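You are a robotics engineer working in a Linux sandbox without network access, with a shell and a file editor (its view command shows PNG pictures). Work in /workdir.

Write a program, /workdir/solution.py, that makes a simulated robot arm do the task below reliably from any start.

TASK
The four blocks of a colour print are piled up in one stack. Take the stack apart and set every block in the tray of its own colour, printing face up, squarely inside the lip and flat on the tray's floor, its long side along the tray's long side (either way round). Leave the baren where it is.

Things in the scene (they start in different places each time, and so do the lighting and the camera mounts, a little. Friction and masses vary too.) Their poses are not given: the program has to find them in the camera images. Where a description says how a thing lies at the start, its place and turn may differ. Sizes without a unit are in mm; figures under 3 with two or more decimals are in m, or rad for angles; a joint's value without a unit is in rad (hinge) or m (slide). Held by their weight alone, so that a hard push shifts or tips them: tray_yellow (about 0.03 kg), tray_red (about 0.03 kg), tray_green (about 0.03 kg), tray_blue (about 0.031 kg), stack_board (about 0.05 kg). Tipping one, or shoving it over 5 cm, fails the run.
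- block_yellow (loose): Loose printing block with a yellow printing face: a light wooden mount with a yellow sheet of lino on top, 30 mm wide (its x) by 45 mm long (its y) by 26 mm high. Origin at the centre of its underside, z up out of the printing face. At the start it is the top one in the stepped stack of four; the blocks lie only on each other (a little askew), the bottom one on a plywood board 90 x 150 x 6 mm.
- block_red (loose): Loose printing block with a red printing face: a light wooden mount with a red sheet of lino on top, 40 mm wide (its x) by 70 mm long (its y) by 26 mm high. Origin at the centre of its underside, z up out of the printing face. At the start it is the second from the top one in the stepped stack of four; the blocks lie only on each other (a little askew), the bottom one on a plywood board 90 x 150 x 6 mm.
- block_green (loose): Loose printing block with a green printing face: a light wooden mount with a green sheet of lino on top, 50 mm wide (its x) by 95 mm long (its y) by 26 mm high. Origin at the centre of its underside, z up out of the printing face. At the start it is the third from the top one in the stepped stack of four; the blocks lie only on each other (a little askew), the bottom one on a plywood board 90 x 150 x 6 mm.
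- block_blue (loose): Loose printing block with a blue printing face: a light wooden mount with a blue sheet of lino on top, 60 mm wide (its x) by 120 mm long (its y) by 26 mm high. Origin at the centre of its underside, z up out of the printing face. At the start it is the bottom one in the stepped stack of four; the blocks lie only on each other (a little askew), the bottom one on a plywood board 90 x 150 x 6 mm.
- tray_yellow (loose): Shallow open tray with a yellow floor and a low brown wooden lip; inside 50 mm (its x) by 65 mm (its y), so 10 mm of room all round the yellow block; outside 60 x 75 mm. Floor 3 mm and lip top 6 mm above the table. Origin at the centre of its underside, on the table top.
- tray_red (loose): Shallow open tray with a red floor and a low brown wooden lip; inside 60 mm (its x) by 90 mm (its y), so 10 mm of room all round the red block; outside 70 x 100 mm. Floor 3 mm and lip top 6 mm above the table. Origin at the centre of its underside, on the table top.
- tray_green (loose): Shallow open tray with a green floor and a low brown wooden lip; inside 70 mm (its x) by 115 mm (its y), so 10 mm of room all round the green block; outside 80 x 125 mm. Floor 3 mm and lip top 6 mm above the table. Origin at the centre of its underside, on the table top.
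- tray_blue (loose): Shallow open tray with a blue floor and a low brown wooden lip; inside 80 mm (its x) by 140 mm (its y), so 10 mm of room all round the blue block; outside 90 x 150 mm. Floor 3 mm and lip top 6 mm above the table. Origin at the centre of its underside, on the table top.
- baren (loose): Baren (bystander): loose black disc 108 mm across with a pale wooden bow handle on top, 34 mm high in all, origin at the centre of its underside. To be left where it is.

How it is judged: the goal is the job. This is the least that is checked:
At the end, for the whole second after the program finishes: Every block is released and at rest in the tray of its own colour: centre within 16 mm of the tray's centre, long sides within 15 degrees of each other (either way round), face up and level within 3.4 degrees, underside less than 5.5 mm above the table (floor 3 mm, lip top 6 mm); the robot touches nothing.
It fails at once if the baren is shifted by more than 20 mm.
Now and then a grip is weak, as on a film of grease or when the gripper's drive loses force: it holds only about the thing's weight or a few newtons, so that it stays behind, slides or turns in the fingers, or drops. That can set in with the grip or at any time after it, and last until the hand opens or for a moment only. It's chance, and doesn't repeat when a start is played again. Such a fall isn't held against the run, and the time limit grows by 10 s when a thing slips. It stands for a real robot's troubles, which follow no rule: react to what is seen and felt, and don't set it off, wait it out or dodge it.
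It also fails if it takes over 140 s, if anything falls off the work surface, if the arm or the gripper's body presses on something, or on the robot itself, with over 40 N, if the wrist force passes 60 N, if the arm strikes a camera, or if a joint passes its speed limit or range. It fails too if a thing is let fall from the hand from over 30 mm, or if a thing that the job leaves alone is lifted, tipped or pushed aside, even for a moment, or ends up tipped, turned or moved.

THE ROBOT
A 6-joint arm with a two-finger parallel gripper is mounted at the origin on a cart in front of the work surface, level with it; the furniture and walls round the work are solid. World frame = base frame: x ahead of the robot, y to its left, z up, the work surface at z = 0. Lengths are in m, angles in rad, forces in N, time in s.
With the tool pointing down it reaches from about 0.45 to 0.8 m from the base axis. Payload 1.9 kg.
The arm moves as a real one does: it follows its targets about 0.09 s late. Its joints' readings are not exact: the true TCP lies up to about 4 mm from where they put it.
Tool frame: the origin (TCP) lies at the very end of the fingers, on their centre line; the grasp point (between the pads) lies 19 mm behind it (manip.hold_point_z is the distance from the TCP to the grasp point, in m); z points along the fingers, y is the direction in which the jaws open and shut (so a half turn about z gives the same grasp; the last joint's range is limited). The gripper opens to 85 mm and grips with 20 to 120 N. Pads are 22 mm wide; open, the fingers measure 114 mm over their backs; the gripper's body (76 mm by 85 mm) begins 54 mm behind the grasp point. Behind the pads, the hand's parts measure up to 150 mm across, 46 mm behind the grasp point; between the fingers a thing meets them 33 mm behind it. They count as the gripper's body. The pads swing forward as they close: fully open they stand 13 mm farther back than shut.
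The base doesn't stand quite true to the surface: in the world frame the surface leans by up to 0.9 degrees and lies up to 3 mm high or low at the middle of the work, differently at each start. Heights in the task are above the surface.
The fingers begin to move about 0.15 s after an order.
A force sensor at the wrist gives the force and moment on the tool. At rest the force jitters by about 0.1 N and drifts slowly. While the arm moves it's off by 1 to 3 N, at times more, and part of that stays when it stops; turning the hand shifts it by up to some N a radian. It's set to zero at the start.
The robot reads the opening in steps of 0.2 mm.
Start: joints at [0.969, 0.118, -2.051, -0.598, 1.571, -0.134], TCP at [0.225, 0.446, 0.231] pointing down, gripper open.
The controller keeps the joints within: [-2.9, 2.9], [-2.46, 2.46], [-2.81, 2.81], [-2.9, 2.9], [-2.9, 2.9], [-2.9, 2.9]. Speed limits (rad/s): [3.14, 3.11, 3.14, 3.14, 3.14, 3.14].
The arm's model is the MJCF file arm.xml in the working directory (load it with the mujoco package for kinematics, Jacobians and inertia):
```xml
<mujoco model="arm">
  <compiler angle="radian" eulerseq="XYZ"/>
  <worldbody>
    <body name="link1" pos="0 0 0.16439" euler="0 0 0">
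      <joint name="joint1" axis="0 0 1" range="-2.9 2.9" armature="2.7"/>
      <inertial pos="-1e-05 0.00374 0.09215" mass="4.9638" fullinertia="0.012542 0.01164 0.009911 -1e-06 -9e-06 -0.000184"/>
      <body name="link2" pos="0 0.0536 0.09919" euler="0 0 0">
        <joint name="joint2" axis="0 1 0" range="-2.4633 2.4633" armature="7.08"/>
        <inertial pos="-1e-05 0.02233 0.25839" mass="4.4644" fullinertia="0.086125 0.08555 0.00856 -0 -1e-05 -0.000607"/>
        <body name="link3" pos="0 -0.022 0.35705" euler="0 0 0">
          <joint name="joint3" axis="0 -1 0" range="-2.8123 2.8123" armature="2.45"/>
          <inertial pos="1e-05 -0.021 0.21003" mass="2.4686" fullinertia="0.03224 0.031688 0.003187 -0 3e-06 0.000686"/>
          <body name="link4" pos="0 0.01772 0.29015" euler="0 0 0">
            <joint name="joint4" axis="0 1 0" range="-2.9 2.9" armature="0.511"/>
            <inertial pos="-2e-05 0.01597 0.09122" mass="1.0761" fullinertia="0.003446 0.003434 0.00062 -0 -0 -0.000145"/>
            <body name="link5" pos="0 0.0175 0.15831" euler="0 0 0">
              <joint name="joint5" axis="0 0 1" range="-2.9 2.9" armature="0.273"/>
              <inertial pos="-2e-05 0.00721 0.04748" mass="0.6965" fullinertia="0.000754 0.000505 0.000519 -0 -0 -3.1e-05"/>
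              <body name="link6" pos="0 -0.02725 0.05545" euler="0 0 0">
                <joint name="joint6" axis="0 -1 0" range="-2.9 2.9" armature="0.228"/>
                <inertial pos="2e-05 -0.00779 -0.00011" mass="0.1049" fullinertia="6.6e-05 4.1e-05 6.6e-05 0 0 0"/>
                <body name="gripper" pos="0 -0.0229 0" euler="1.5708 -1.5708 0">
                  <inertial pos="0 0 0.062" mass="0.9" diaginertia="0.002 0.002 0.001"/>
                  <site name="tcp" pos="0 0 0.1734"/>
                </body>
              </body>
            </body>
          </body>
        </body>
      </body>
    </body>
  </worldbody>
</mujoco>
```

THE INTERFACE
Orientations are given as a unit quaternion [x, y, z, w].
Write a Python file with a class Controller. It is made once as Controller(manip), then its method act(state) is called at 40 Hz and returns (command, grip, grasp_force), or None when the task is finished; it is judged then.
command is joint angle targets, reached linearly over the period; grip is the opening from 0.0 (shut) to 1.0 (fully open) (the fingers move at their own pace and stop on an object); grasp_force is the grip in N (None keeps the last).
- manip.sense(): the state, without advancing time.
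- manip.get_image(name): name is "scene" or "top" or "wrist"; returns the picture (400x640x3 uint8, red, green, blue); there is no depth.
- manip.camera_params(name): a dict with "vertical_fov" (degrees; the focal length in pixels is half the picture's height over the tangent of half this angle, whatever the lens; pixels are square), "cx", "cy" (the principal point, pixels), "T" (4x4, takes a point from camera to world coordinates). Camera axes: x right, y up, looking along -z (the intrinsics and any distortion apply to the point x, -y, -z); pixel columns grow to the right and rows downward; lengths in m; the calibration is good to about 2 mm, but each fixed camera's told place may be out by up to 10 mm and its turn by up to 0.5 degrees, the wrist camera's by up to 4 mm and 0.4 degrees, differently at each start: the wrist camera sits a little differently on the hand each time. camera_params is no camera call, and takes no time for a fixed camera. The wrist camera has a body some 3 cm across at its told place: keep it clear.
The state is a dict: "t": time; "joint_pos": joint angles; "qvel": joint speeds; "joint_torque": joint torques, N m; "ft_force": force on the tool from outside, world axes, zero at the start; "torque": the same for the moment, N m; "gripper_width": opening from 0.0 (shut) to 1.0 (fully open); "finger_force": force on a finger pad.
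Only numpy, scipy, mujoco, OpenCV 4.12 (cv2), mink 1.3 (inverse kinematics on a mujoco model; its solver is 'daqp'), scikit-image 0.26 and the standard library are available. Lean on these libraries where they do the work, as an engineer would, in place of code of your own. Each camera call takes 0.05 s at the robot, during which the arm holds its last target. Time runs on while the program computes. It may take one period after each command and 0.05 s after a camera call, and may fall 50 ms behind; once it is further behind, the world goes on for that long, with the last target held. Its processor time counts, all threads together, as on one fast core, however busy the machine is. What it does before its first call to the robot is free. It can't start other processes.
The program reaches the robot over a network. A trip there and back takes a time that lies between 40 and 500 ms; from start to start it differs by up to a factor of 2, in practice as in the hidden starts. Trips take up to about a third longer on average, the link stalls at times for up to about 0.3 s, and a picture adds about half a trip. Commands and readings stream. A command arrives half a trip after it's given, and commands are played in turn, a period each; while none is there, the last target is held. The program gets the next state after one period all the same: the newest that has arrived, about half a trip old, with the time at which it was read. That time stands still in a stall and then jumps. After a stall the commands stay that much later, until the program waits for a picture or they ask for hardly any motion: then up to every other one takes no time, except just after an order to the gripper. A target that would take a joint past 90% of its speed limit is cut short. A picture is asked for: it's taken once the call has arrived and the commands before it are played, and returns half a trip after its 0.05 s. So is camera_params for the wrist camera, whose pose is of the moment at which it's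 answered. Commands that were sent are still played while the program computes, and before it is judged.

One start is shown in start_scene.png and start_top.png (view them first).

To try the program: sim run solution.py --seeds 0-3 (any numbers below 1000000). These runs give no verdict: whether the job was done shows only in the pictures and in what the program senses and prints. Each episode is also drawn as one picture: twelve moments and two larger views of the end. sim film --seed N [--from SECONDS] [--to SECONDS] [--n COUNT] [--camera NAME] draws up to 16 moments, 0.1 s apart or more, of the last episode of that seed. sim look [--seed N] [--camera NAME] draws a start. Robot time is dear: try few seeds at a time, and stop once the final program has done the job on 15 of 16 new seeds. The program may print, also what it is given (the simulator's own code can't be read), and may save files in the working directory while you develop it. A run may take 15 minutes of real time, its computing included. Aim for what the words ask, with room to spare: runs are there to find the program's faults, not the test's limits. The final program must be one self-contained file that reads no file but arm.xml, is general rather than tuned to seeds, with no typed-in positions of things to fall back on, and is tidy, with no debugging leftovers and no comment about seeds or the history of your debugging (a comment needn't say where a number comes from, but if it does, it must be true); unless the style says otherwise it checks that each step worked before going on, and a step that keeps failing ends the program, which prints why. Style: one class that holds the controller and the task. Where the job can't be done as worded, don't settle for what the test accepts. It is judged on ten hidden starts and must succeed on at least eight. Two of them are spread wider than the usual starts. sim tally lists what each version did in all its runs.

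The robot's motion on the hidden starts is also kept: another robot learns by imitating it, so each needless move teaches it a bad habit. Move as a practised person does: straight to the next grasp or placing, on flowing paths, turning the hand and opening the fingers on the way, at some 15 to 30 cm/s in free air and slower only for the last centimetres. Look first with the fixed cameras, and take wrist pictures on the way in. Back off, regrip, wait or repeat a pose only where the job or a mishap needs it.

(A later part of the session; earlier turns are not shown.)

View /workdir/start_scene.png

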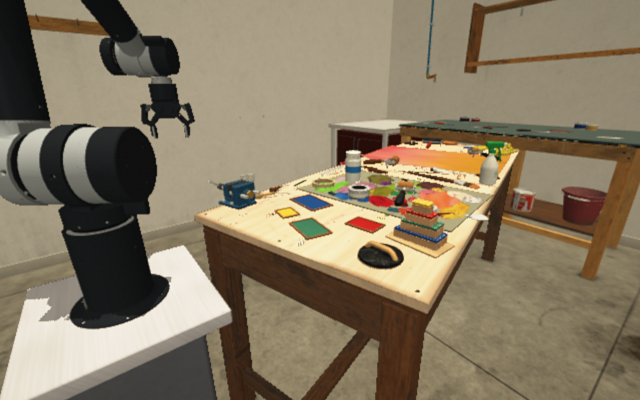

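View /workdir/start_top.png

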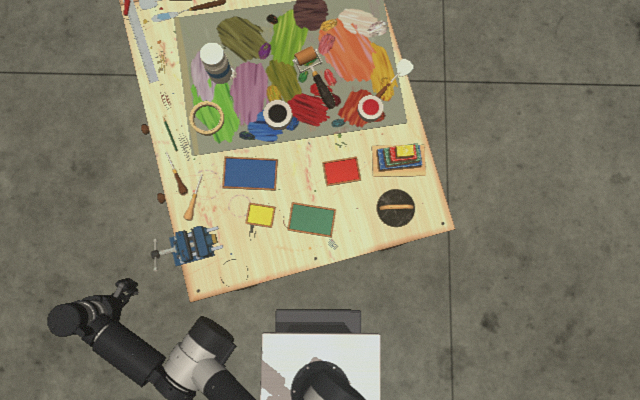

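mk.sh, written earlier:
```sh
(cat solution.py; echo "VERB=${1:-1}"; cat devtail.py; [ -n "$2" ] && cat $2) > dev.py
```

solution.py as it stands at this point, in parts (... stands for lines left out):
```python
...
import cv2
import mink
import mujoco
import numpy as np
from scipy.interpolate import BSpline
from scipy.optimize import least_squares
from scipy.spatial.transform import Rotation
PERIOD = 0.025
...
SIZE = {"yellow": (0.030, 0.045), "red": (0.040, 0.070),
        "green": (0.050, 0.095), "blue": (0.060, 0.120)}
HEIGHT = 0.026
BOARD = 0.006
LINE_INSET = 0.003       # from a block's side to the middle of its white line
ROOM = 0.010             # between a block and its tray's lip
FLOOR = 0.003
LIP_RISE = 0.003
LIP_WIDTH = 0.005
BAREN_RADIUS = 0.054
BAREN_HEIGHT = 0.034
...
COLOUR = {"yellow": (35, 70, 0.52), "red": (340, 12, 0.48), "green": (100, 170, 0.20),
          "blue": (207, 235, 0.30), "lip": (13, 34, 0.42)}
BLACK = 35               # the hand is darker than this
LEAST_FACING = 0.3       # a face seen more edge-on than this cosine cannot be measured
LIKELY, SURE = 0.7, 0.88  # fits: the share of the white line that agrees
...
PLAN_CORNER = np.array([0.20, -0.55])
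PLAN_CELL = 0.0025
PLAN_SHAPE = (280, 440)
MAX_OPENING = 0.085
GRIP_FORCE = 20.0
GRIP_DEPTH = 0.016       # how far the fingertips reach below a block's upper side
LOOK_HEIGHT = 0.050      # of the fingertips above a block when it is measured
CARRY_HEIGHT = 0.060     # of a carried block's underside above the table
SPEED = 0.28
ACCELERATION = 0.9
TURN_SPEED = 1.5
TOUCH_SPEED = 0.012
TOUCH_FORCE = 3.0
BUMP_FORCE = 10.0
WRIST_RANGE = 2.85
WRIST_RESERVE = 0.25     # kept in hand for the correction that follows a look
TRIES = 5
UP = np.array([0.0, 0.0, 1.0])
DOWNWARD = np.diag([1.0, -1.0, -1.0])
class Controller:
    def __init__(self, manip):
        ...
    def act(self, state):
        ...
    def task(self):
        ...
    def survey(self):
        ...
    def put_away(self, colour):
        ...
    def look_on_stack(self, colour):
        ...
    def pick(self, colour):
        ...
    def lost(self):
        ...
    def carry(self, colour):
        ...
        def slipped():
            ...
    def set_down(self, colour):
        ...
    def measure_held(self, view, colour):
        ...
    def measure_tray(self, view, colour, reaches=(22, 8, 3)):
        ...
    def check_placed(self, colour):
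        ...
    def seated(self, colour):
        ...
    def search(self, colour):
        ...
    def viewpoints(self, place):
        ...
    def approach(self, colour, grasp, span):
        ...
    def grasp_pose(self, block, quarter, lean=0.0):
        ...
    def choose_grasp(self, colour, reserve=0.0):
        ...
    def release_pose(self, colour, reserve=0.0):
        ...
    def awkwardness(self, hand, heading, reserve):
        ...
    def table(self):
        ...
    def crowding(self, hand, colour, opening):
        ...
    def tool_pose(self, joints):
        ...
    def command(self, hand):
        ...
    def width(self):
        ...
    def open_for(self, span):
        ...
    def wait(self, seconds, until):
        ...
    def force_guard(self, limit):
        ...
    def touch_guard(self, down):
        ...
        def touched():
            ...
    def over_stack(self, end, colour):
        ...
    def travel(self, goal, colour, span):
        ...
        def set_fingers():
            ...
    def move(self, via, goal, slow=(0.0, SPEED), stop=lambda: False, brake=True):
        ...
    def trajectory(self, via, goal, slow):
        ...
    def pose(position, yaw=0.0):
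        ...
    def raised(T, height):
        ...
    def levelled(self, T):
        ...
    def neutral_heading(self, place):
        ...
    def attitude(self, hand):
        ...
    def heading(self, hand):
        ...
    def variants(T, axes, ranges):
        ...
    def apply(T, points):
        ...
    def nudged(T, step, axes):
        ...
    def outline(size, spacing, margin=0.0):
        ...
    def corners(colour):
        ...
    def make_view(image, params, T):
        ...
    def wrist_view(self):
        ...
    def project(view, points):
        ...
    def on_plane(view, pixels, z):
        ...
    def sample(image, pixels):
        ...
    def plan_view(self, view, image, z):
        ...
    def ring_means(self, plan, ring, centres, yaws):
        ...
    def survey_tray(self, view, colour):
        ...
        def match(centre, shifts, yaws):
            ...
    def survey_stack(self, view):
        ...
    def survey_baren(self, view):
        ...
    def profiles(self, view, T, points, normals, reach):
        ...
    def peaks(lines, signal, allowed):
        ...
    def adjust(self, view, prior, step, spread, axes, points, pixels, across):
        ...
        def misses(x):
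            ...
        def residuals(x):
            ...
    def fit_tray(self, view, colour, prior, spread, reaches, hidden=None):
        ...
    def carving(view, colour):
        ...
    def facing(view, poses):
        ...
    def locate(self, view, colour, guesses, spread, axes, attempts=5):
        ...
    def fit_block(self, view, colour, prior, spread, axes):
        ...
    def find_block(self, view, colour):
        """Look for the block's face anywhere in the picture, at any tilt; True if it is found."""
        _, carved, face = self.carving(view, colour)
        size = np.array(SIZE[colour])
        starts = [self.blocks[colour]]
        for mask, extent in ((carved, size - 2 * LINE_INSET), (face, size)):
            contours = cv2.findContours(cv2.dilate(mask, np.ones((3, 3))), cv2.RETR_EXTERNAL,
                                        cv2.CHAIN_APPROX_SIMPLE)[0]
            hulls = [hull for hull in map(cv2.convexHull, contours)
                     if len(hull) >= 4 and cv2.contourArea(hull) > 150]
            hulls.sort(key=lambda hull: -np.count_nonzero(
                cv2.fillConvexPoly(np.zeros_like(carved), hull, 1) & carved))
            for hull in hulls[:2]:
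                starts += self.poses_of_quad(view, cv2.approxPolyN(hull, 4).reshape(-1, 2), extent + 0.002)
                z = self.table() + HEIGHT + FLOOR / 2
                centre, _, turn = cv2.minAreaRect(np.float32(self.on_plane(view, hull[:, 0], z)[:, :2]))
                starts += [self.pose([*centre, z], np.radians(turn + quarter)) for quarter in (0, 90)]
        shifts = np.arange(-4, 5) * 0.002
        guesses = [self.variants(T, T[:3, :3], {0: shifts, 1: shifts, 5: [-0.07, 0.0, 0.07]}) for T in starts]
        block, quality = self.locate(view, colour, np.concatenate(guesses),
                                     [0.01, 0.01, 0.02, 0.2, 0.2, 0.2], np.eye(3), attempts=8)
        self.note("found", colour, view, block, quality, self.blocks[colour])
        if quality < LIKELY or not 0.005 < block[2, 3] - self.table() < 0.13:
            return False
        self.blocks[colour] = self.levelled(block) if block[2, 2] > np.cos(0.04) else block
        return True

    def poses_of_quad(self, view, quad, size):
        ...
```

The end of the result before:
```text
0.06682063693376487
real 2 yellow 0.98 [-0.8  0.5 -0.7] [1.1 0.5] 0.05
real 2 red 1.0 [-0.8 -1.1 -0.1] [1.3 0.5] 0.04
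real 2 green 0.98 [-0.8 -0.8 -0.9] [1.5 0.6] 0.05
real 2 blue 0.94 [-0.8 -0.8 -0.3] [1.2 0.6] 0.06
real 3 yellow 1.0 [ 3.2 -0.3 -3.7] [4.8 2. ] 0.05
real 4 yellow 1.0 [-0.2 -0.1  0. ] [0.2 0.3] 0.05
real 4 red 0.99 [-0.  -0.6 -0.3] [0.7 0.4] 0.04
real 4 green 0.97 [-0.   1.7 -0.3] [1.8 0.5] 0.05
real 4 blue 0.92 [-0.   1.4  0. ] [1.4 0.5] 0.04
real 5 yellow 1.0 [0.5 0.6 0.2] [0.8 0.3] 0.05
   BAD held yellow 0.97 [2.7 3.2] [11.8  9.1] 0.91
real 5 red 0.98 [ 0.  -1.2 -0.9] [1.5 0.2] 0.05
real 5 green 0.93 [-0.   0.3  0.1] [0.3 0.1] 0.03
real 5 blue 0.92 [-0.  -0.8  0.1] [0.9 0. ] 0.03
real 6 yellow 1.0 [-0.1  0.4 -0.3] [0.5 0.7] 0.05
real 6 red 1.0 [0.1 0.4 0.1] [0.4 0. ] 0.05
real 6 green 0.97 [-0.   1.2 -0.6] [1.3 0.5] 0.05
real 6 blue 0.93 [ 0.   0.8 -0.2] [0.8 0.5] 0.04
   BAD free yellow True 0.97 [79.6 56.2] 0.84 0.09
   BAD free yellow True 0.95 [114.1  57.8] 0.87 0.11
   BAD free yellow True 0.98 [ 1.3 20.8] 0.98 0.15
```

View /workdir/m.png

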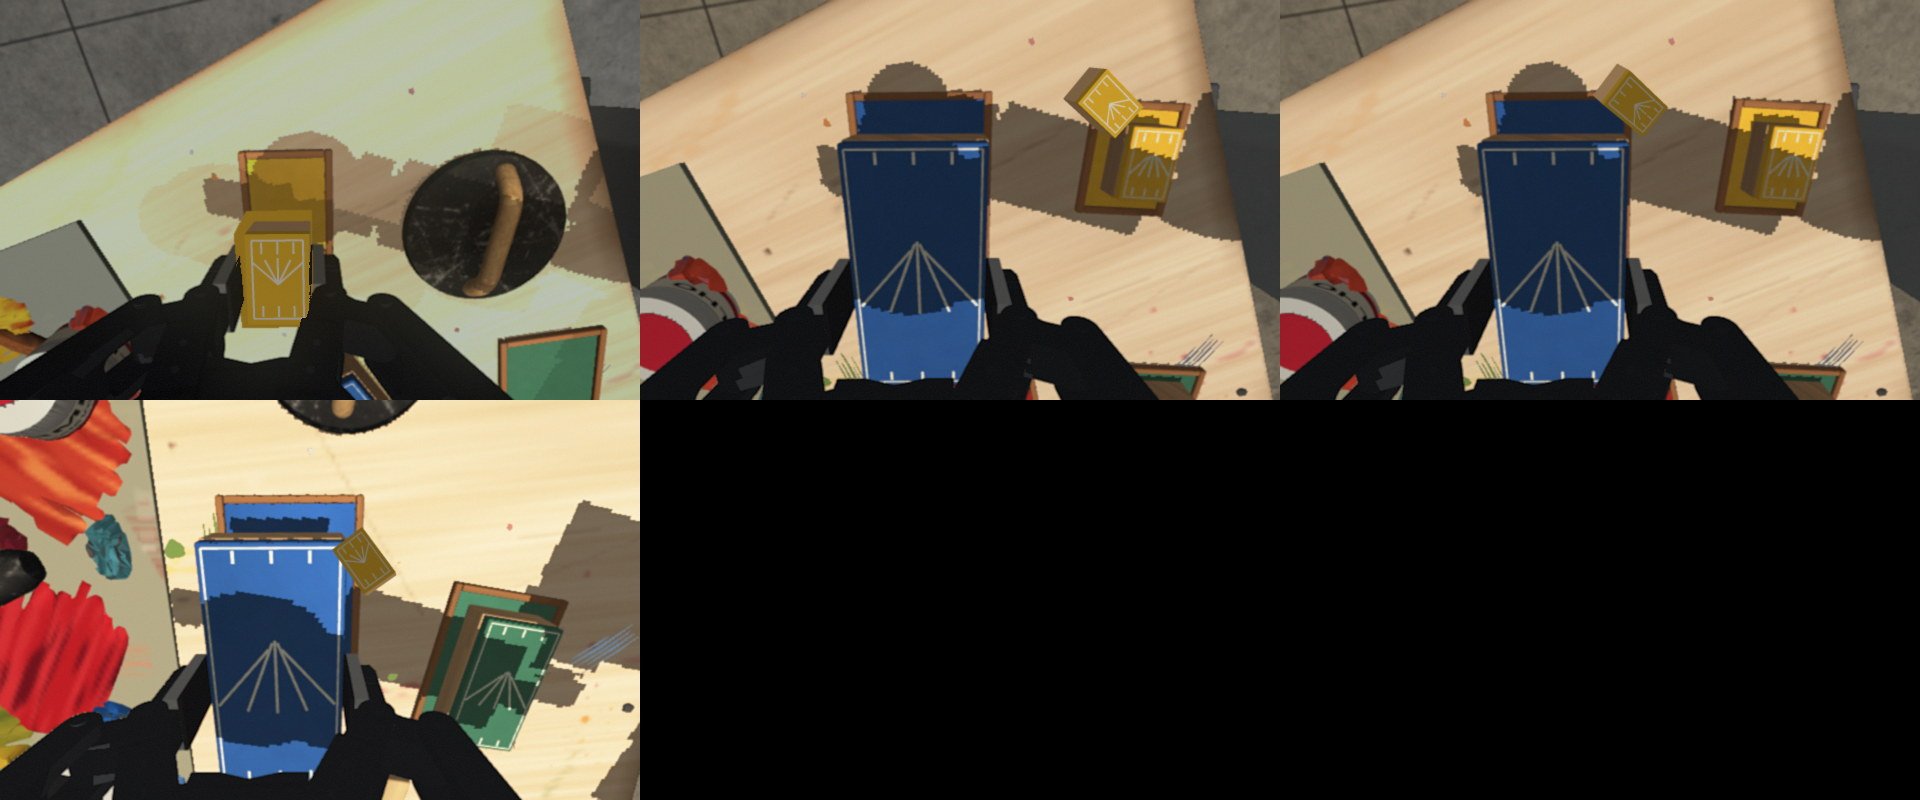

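```bash
cd /workdir; python - <<'E'
s=open('solution.py').read()
def cut(a,b,new):
    global s
    i=s.index(a); j=s.index(b,i) if b else len(s); s=s[:i]+new+s[j:]
cut("        guesses = [self.variants(T, T[:3, :3]","        self.note(\"found\"",'''        guesses = np.concatenate([self.variants(T, T[:3, :3], {0: shifts, 1: shifts, 5: [-0.07, 0.0, 0.07]})
                                  for T in starts])
        level = guesses[guesses[:, 2, 2] > np.cos(0.02)]
        block, quality = self.locate(view, colour, level, [0.01, 0.01, 0.02, 0.02, 0.02, 0.2], np.eye(3), 3)
        if quality < SURE:
            tilted = self.locate(view, colour, guesses, [0.01, 0.01, 0.02, 0.2, 0.2, 0.2], np.eye(3), 8)
            block, quality = max((block, quality), tilted, key=lambda fit: fit[1])
''')
open('solution.py','w').write(s)
E
python syn.py | grep BAD; sh mk.sh 1; sim run dev.py --seeds 49;  sh mk.sh 0; sim run dev.py --seeds 1;  sim run dev.py --seeds 21; sim run dev.py --seeds 16
```

```text
   BAD held yellow 0.97 [2.7 3.2] [11.8  9.1] 0.91
   BAD free yellow True 0.97 [79.6 56.2] 0.84 0.24
   BAD free yellow True 1.0 [1.  6.8] 0.94 0.07
   BAD free yellow True 0.95 [114.1  57.8] 0.87 0.24
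   BAD free yellow True 1.0 [ 1.1 25. ] 0.98 0.09
   BAD free yellow True 0.94 [ 2.6 13. ] 0.98 0.09
   BAD free red True 1.0 [0.9 9.8] 1.0 0.08
   BAD free yellow True 0.98 [ 1.4 17. ] 0.98 0.07
   BAD free yellow True 1.0 [ 2.1 10.2] 0.99 0.07
   BAD free red True 0.99 [ 0.7 10.3] 1.0 0.06
seed 49: ran (30.25 s, 1.97 s of it while the program computed)
  peaks (forces smoothed over 0.04 s; joint_speed as a share of its limit): {'wrist_N': 12.66, 'joint_speed': 0.76}
  printed:
    3.0 stack yellow q=0.97 n=60/60 p=[354.2 259.  116.5] d=[0.2 1.3 6.5] r=[-0.  -0.   3.2]
    4.3 grip yellow w=29.2 f=22.1 F=[1.1 0.9 2.2]
    6.4 held yellow q=1.00 n=62/62 p=[631.1   9.9  93.6] d=[ 0.9 -0.5 -0. ] r=[-1. -0. -0.]
    6.4 tray yellow q=0.00 n=41/44 p=[635.4   9.6   4.4] d=[ 3.1 -0.  -5. ] r=[0.  0.  1.1]
    7.1 touch yellow dz=1.5 F=[-4.1 -0.5 19. ]
    7.5 placed yellow q=1.00 n=62/62 p=[635.6   7.9  32.4] d=[-0.1  1.7  0.5] r=[-0.4  0.  -0.2]
    7.5 tray yellow q=0.00 n=32/39 p=[635.9  10.4   5.8] d=[0.6 0.8 1.3] r=[ 0.1  0.  -0.3]
    7.5 seated yellow p=[-0.4 -2.5 26.6] yaw=0.0 gap=7.6
    9.6 stack red q=0.97 n=95/95 p=[352.9 259.3  90.8] d=[1.3 0.3 0.3] r=[-0.1 -0.   1. ]
    10.8 grip red w=39.1 f=20.6 F=[0.9 0.7 3.1]
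    12.2 held red q=0.95 n=92/92 p=[421.2  98.7  89.9] d=[-0.   0.4 -2. ] r=[-0.7 -0.  -0. ]
    12.2 tray red q=0.00 n=46/46 p=[426.1  95.1   8. ] d=[ 2.9 -3.  -1.5] r=[-0.  -0.   0.5]
    12.8 touch red dz=1.0 F=[-4.2 -0.3 14.6]
    13.2 placed red q=1.00 n=98/98 p=[426.4  94.1  32.4] d=[-0.1  1.1 -2.7] r=[-0.5  0.1  0.1]
    13.2 tray red q=0.00 n=44/48 p=[425.7  96.1   6. ] d=[-0.2  1.  -1.9] r=[ 0.1  0.  -0.1]
    13.2 seated red p=[ 0.2 -2.2 26.3] yaw=0.2 gap=8.0
    14.8 stack green q=0.67 n=63/63 p=[351.9 257.8  64. ] d=[ 0.2  1.8 -0.8] r=[-0.1 -0.  -1.1]
    green block: it is not on the stack
    15.0 found green q=0.67 n=93/94 p=[352.6 257.2  64.1] d=[-0.7  2.  -0.7] r=[ -0.9   1.2 179. ]
    16.1 found green q=0.65 n=96/96 p=[353.  258.   63.9] d=[-0.7  1.1 -0.9] r=[-0.7 -1.2 -0.9]
    17.4 found green q=0.81 n=56/59 p=[353.2 255.6  62.7] d=[-1.9  3.2 -2. ] r=[-0.8  0.1 -0.9]
    17.4 tray green NONE
    17.4 seated green p=[-148.1  477.9   53.3] yaw=-28.2 gap=-474.0
    18.6 found green q=0.65 n=66/67 p=[351.2 256.8  61.7] d=[ 2.4 -0.2 -1.1] r=[-0.3  0.  -0.1]
    20.7 found green q=0.64 n=83/85 p=[341.5 257.1  56.5] d=[11.2  4.  -6.3] r=[-1.3 -2.4 -0.9]
    22.9 found green q=0.23 n=35/35 p=[353.6 258.   66.8] d=[ 0.7 -2.3  4. ] r=[-5.7 -0.7  0.3]
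    24.9 found green q=0.54 n=48/50 p=[388.  227.   32.4] d=[-43.9   9.9 -30.4] r=[-0.3 -1.3 -1. ]
    26.6 found green q=0.75 n=97/100 p=[354.1 254.2  59.5] d=[-1.4  0.8 -3.2] r=[  -6.8  -13.5 -178.5]
    26.6 tray green q=0.00 n=35/35 p=[ 519.2 -214.3    9. ] d=[ 5.4  3.7 -0.4] r=[-0.  -0.   1.3]
    26.6 seated green p=[-141.7  476.1   50.5] yaw=28.0 gap=-474.5
    28.7 found green q=0.68 n=97/98 p=[355.4 257.7  64.6] d=[0.  4.4 4.4] r=[-7.9  4.4 -1.1]
    Stopped: the green block's printing face is nowhere to be seen
    saved 7
seed 49 drawn, picture: /workdir/pics/film_8_49.png
1 run
seed 1: ran (26.08 s, 0.12 s of it while the program computed)
  peaks (forces smoothed over 0.04 s; joint_speed as a share of its limit): {'wrist_N': 18.88, 'joint_speed': 0.32}
  printed:
    7.2 touch yellow dz=3.1 F=[-2.3  3.4  6.6]
    7.5 seated yellow p=[ 0.3  1.4 25.9] yaw=-0.3 gap=8.5
    13.0 touch red dz=0.1 F=[-1.6  0.4  4.6]
    13.4 seated red p=[ 0.   1.4 24.7] yaw=0.1 gap=8.6
    18.1 touch green dz=0.1 F=[-2.8  2.2  2.5]
    18.4 seated green p=[ 1.3  0.5 28.4] yaw=0.7 gap=8.3
    23.7 touch blue dz=-1.2 F=[-3.9  0.9  7.2]
    24.1 seated blue p=[-0.7  1.3 26.6] yaw=0.0 gap=8.7
    All four blocks lie in their trays.
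    saved 8
seed 1 drawn, picture: /workdir/pics/film_9_1.png
1 run
seed 21: ran (29.47 s, 0.42 s of it while the program computed)
  peaks (forces smoothed over 0.04 s; joint_speed as a share of its limit): {'wrist_N': 16.01, 'joint_speed': 0.33}
  printed:
    7.2 touch yellow dz=41.3 F=[-0.8 -9.7  2.2]
    8.8 touch yellow dz=-0.4 F=[0.2 0.3 3.4]
    yellow block: it does not lie properly in its tray
    9.3 found yellow q=0.71 n=26/26 p=[343.9 322.   25.5] d=[ 1.7 -4.9 -6.6] r=[-4.6 -2.4  1.1]
    9.3 seated yellow p=[ 2.3 -4.8 19.1] yaw=-1.0 gap=2.9
    9.3 seated yellow p=[ 2.3 -4.8 19.1] yaw=-1.0 gap=2.9
    15.9 touch red dz=-4.5 F=[-0.5  0.3  3. ]
    16.3 seated red p=[-0.7 -0.2 23.5] yaw=0.1 gap=9.4
    21.6 touch green dz=2.0 F=[-0.8 -0.4  2.7]
    21.9 seated green p=[ 0.7 -0.2 25.2] yaw=0.0 gap=9.5
    27.1 touch blue dz=-0.7 F=[-1.6  0.5  8.5]
    27.5 seated blue p=[-0.3  0.1 25.2] yaw=0.0 gap=9.6
    All four blocks lie in their trays.
    saved 9
seed 21 drawn, picture: /workdir/pics/film_10_21.png
1 run
seed 16: ran (30.25 s, 0.37 s of it while the program computed)
  peaks (forces smoothed over 0.04 s; joint_speed as a share of its limit): {'wrist_N': 15.51, 'joint_speed': 0.43}
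  printed:
    7.3 touch yellow dz=0.6 F=[-2.   2.   9.6]
    7.6 seated yellow p=[ 1.3 -1.9 25.9] yaw=0.9 gap=7.8
    14.6 touch red dz=-1.1 F=[-2.6  1.4  7.5]
    14.9 seated red p=[ 1.3 -1.1 25. ] yaw=-0.0 gap=8.7
    20.9 touch green dz=0.3 F=[-2.  -0.7  8.2]
    21.2 seated green p=[ 1.1 -0.1 25. ] yaw=-0.2 gap=8.8
    27.9 touch blue dz=-2.8 F=[-1.7  1.6  7.1]
    28.3 seated blue p=[ 0.  -2.2 25.3] yaw=0.0 gap=7.6
    All four blocks lie in their trays.
    saved 10
seed 16 drawn, picture: /workdir/pics/film_11_16.png
1 run
```

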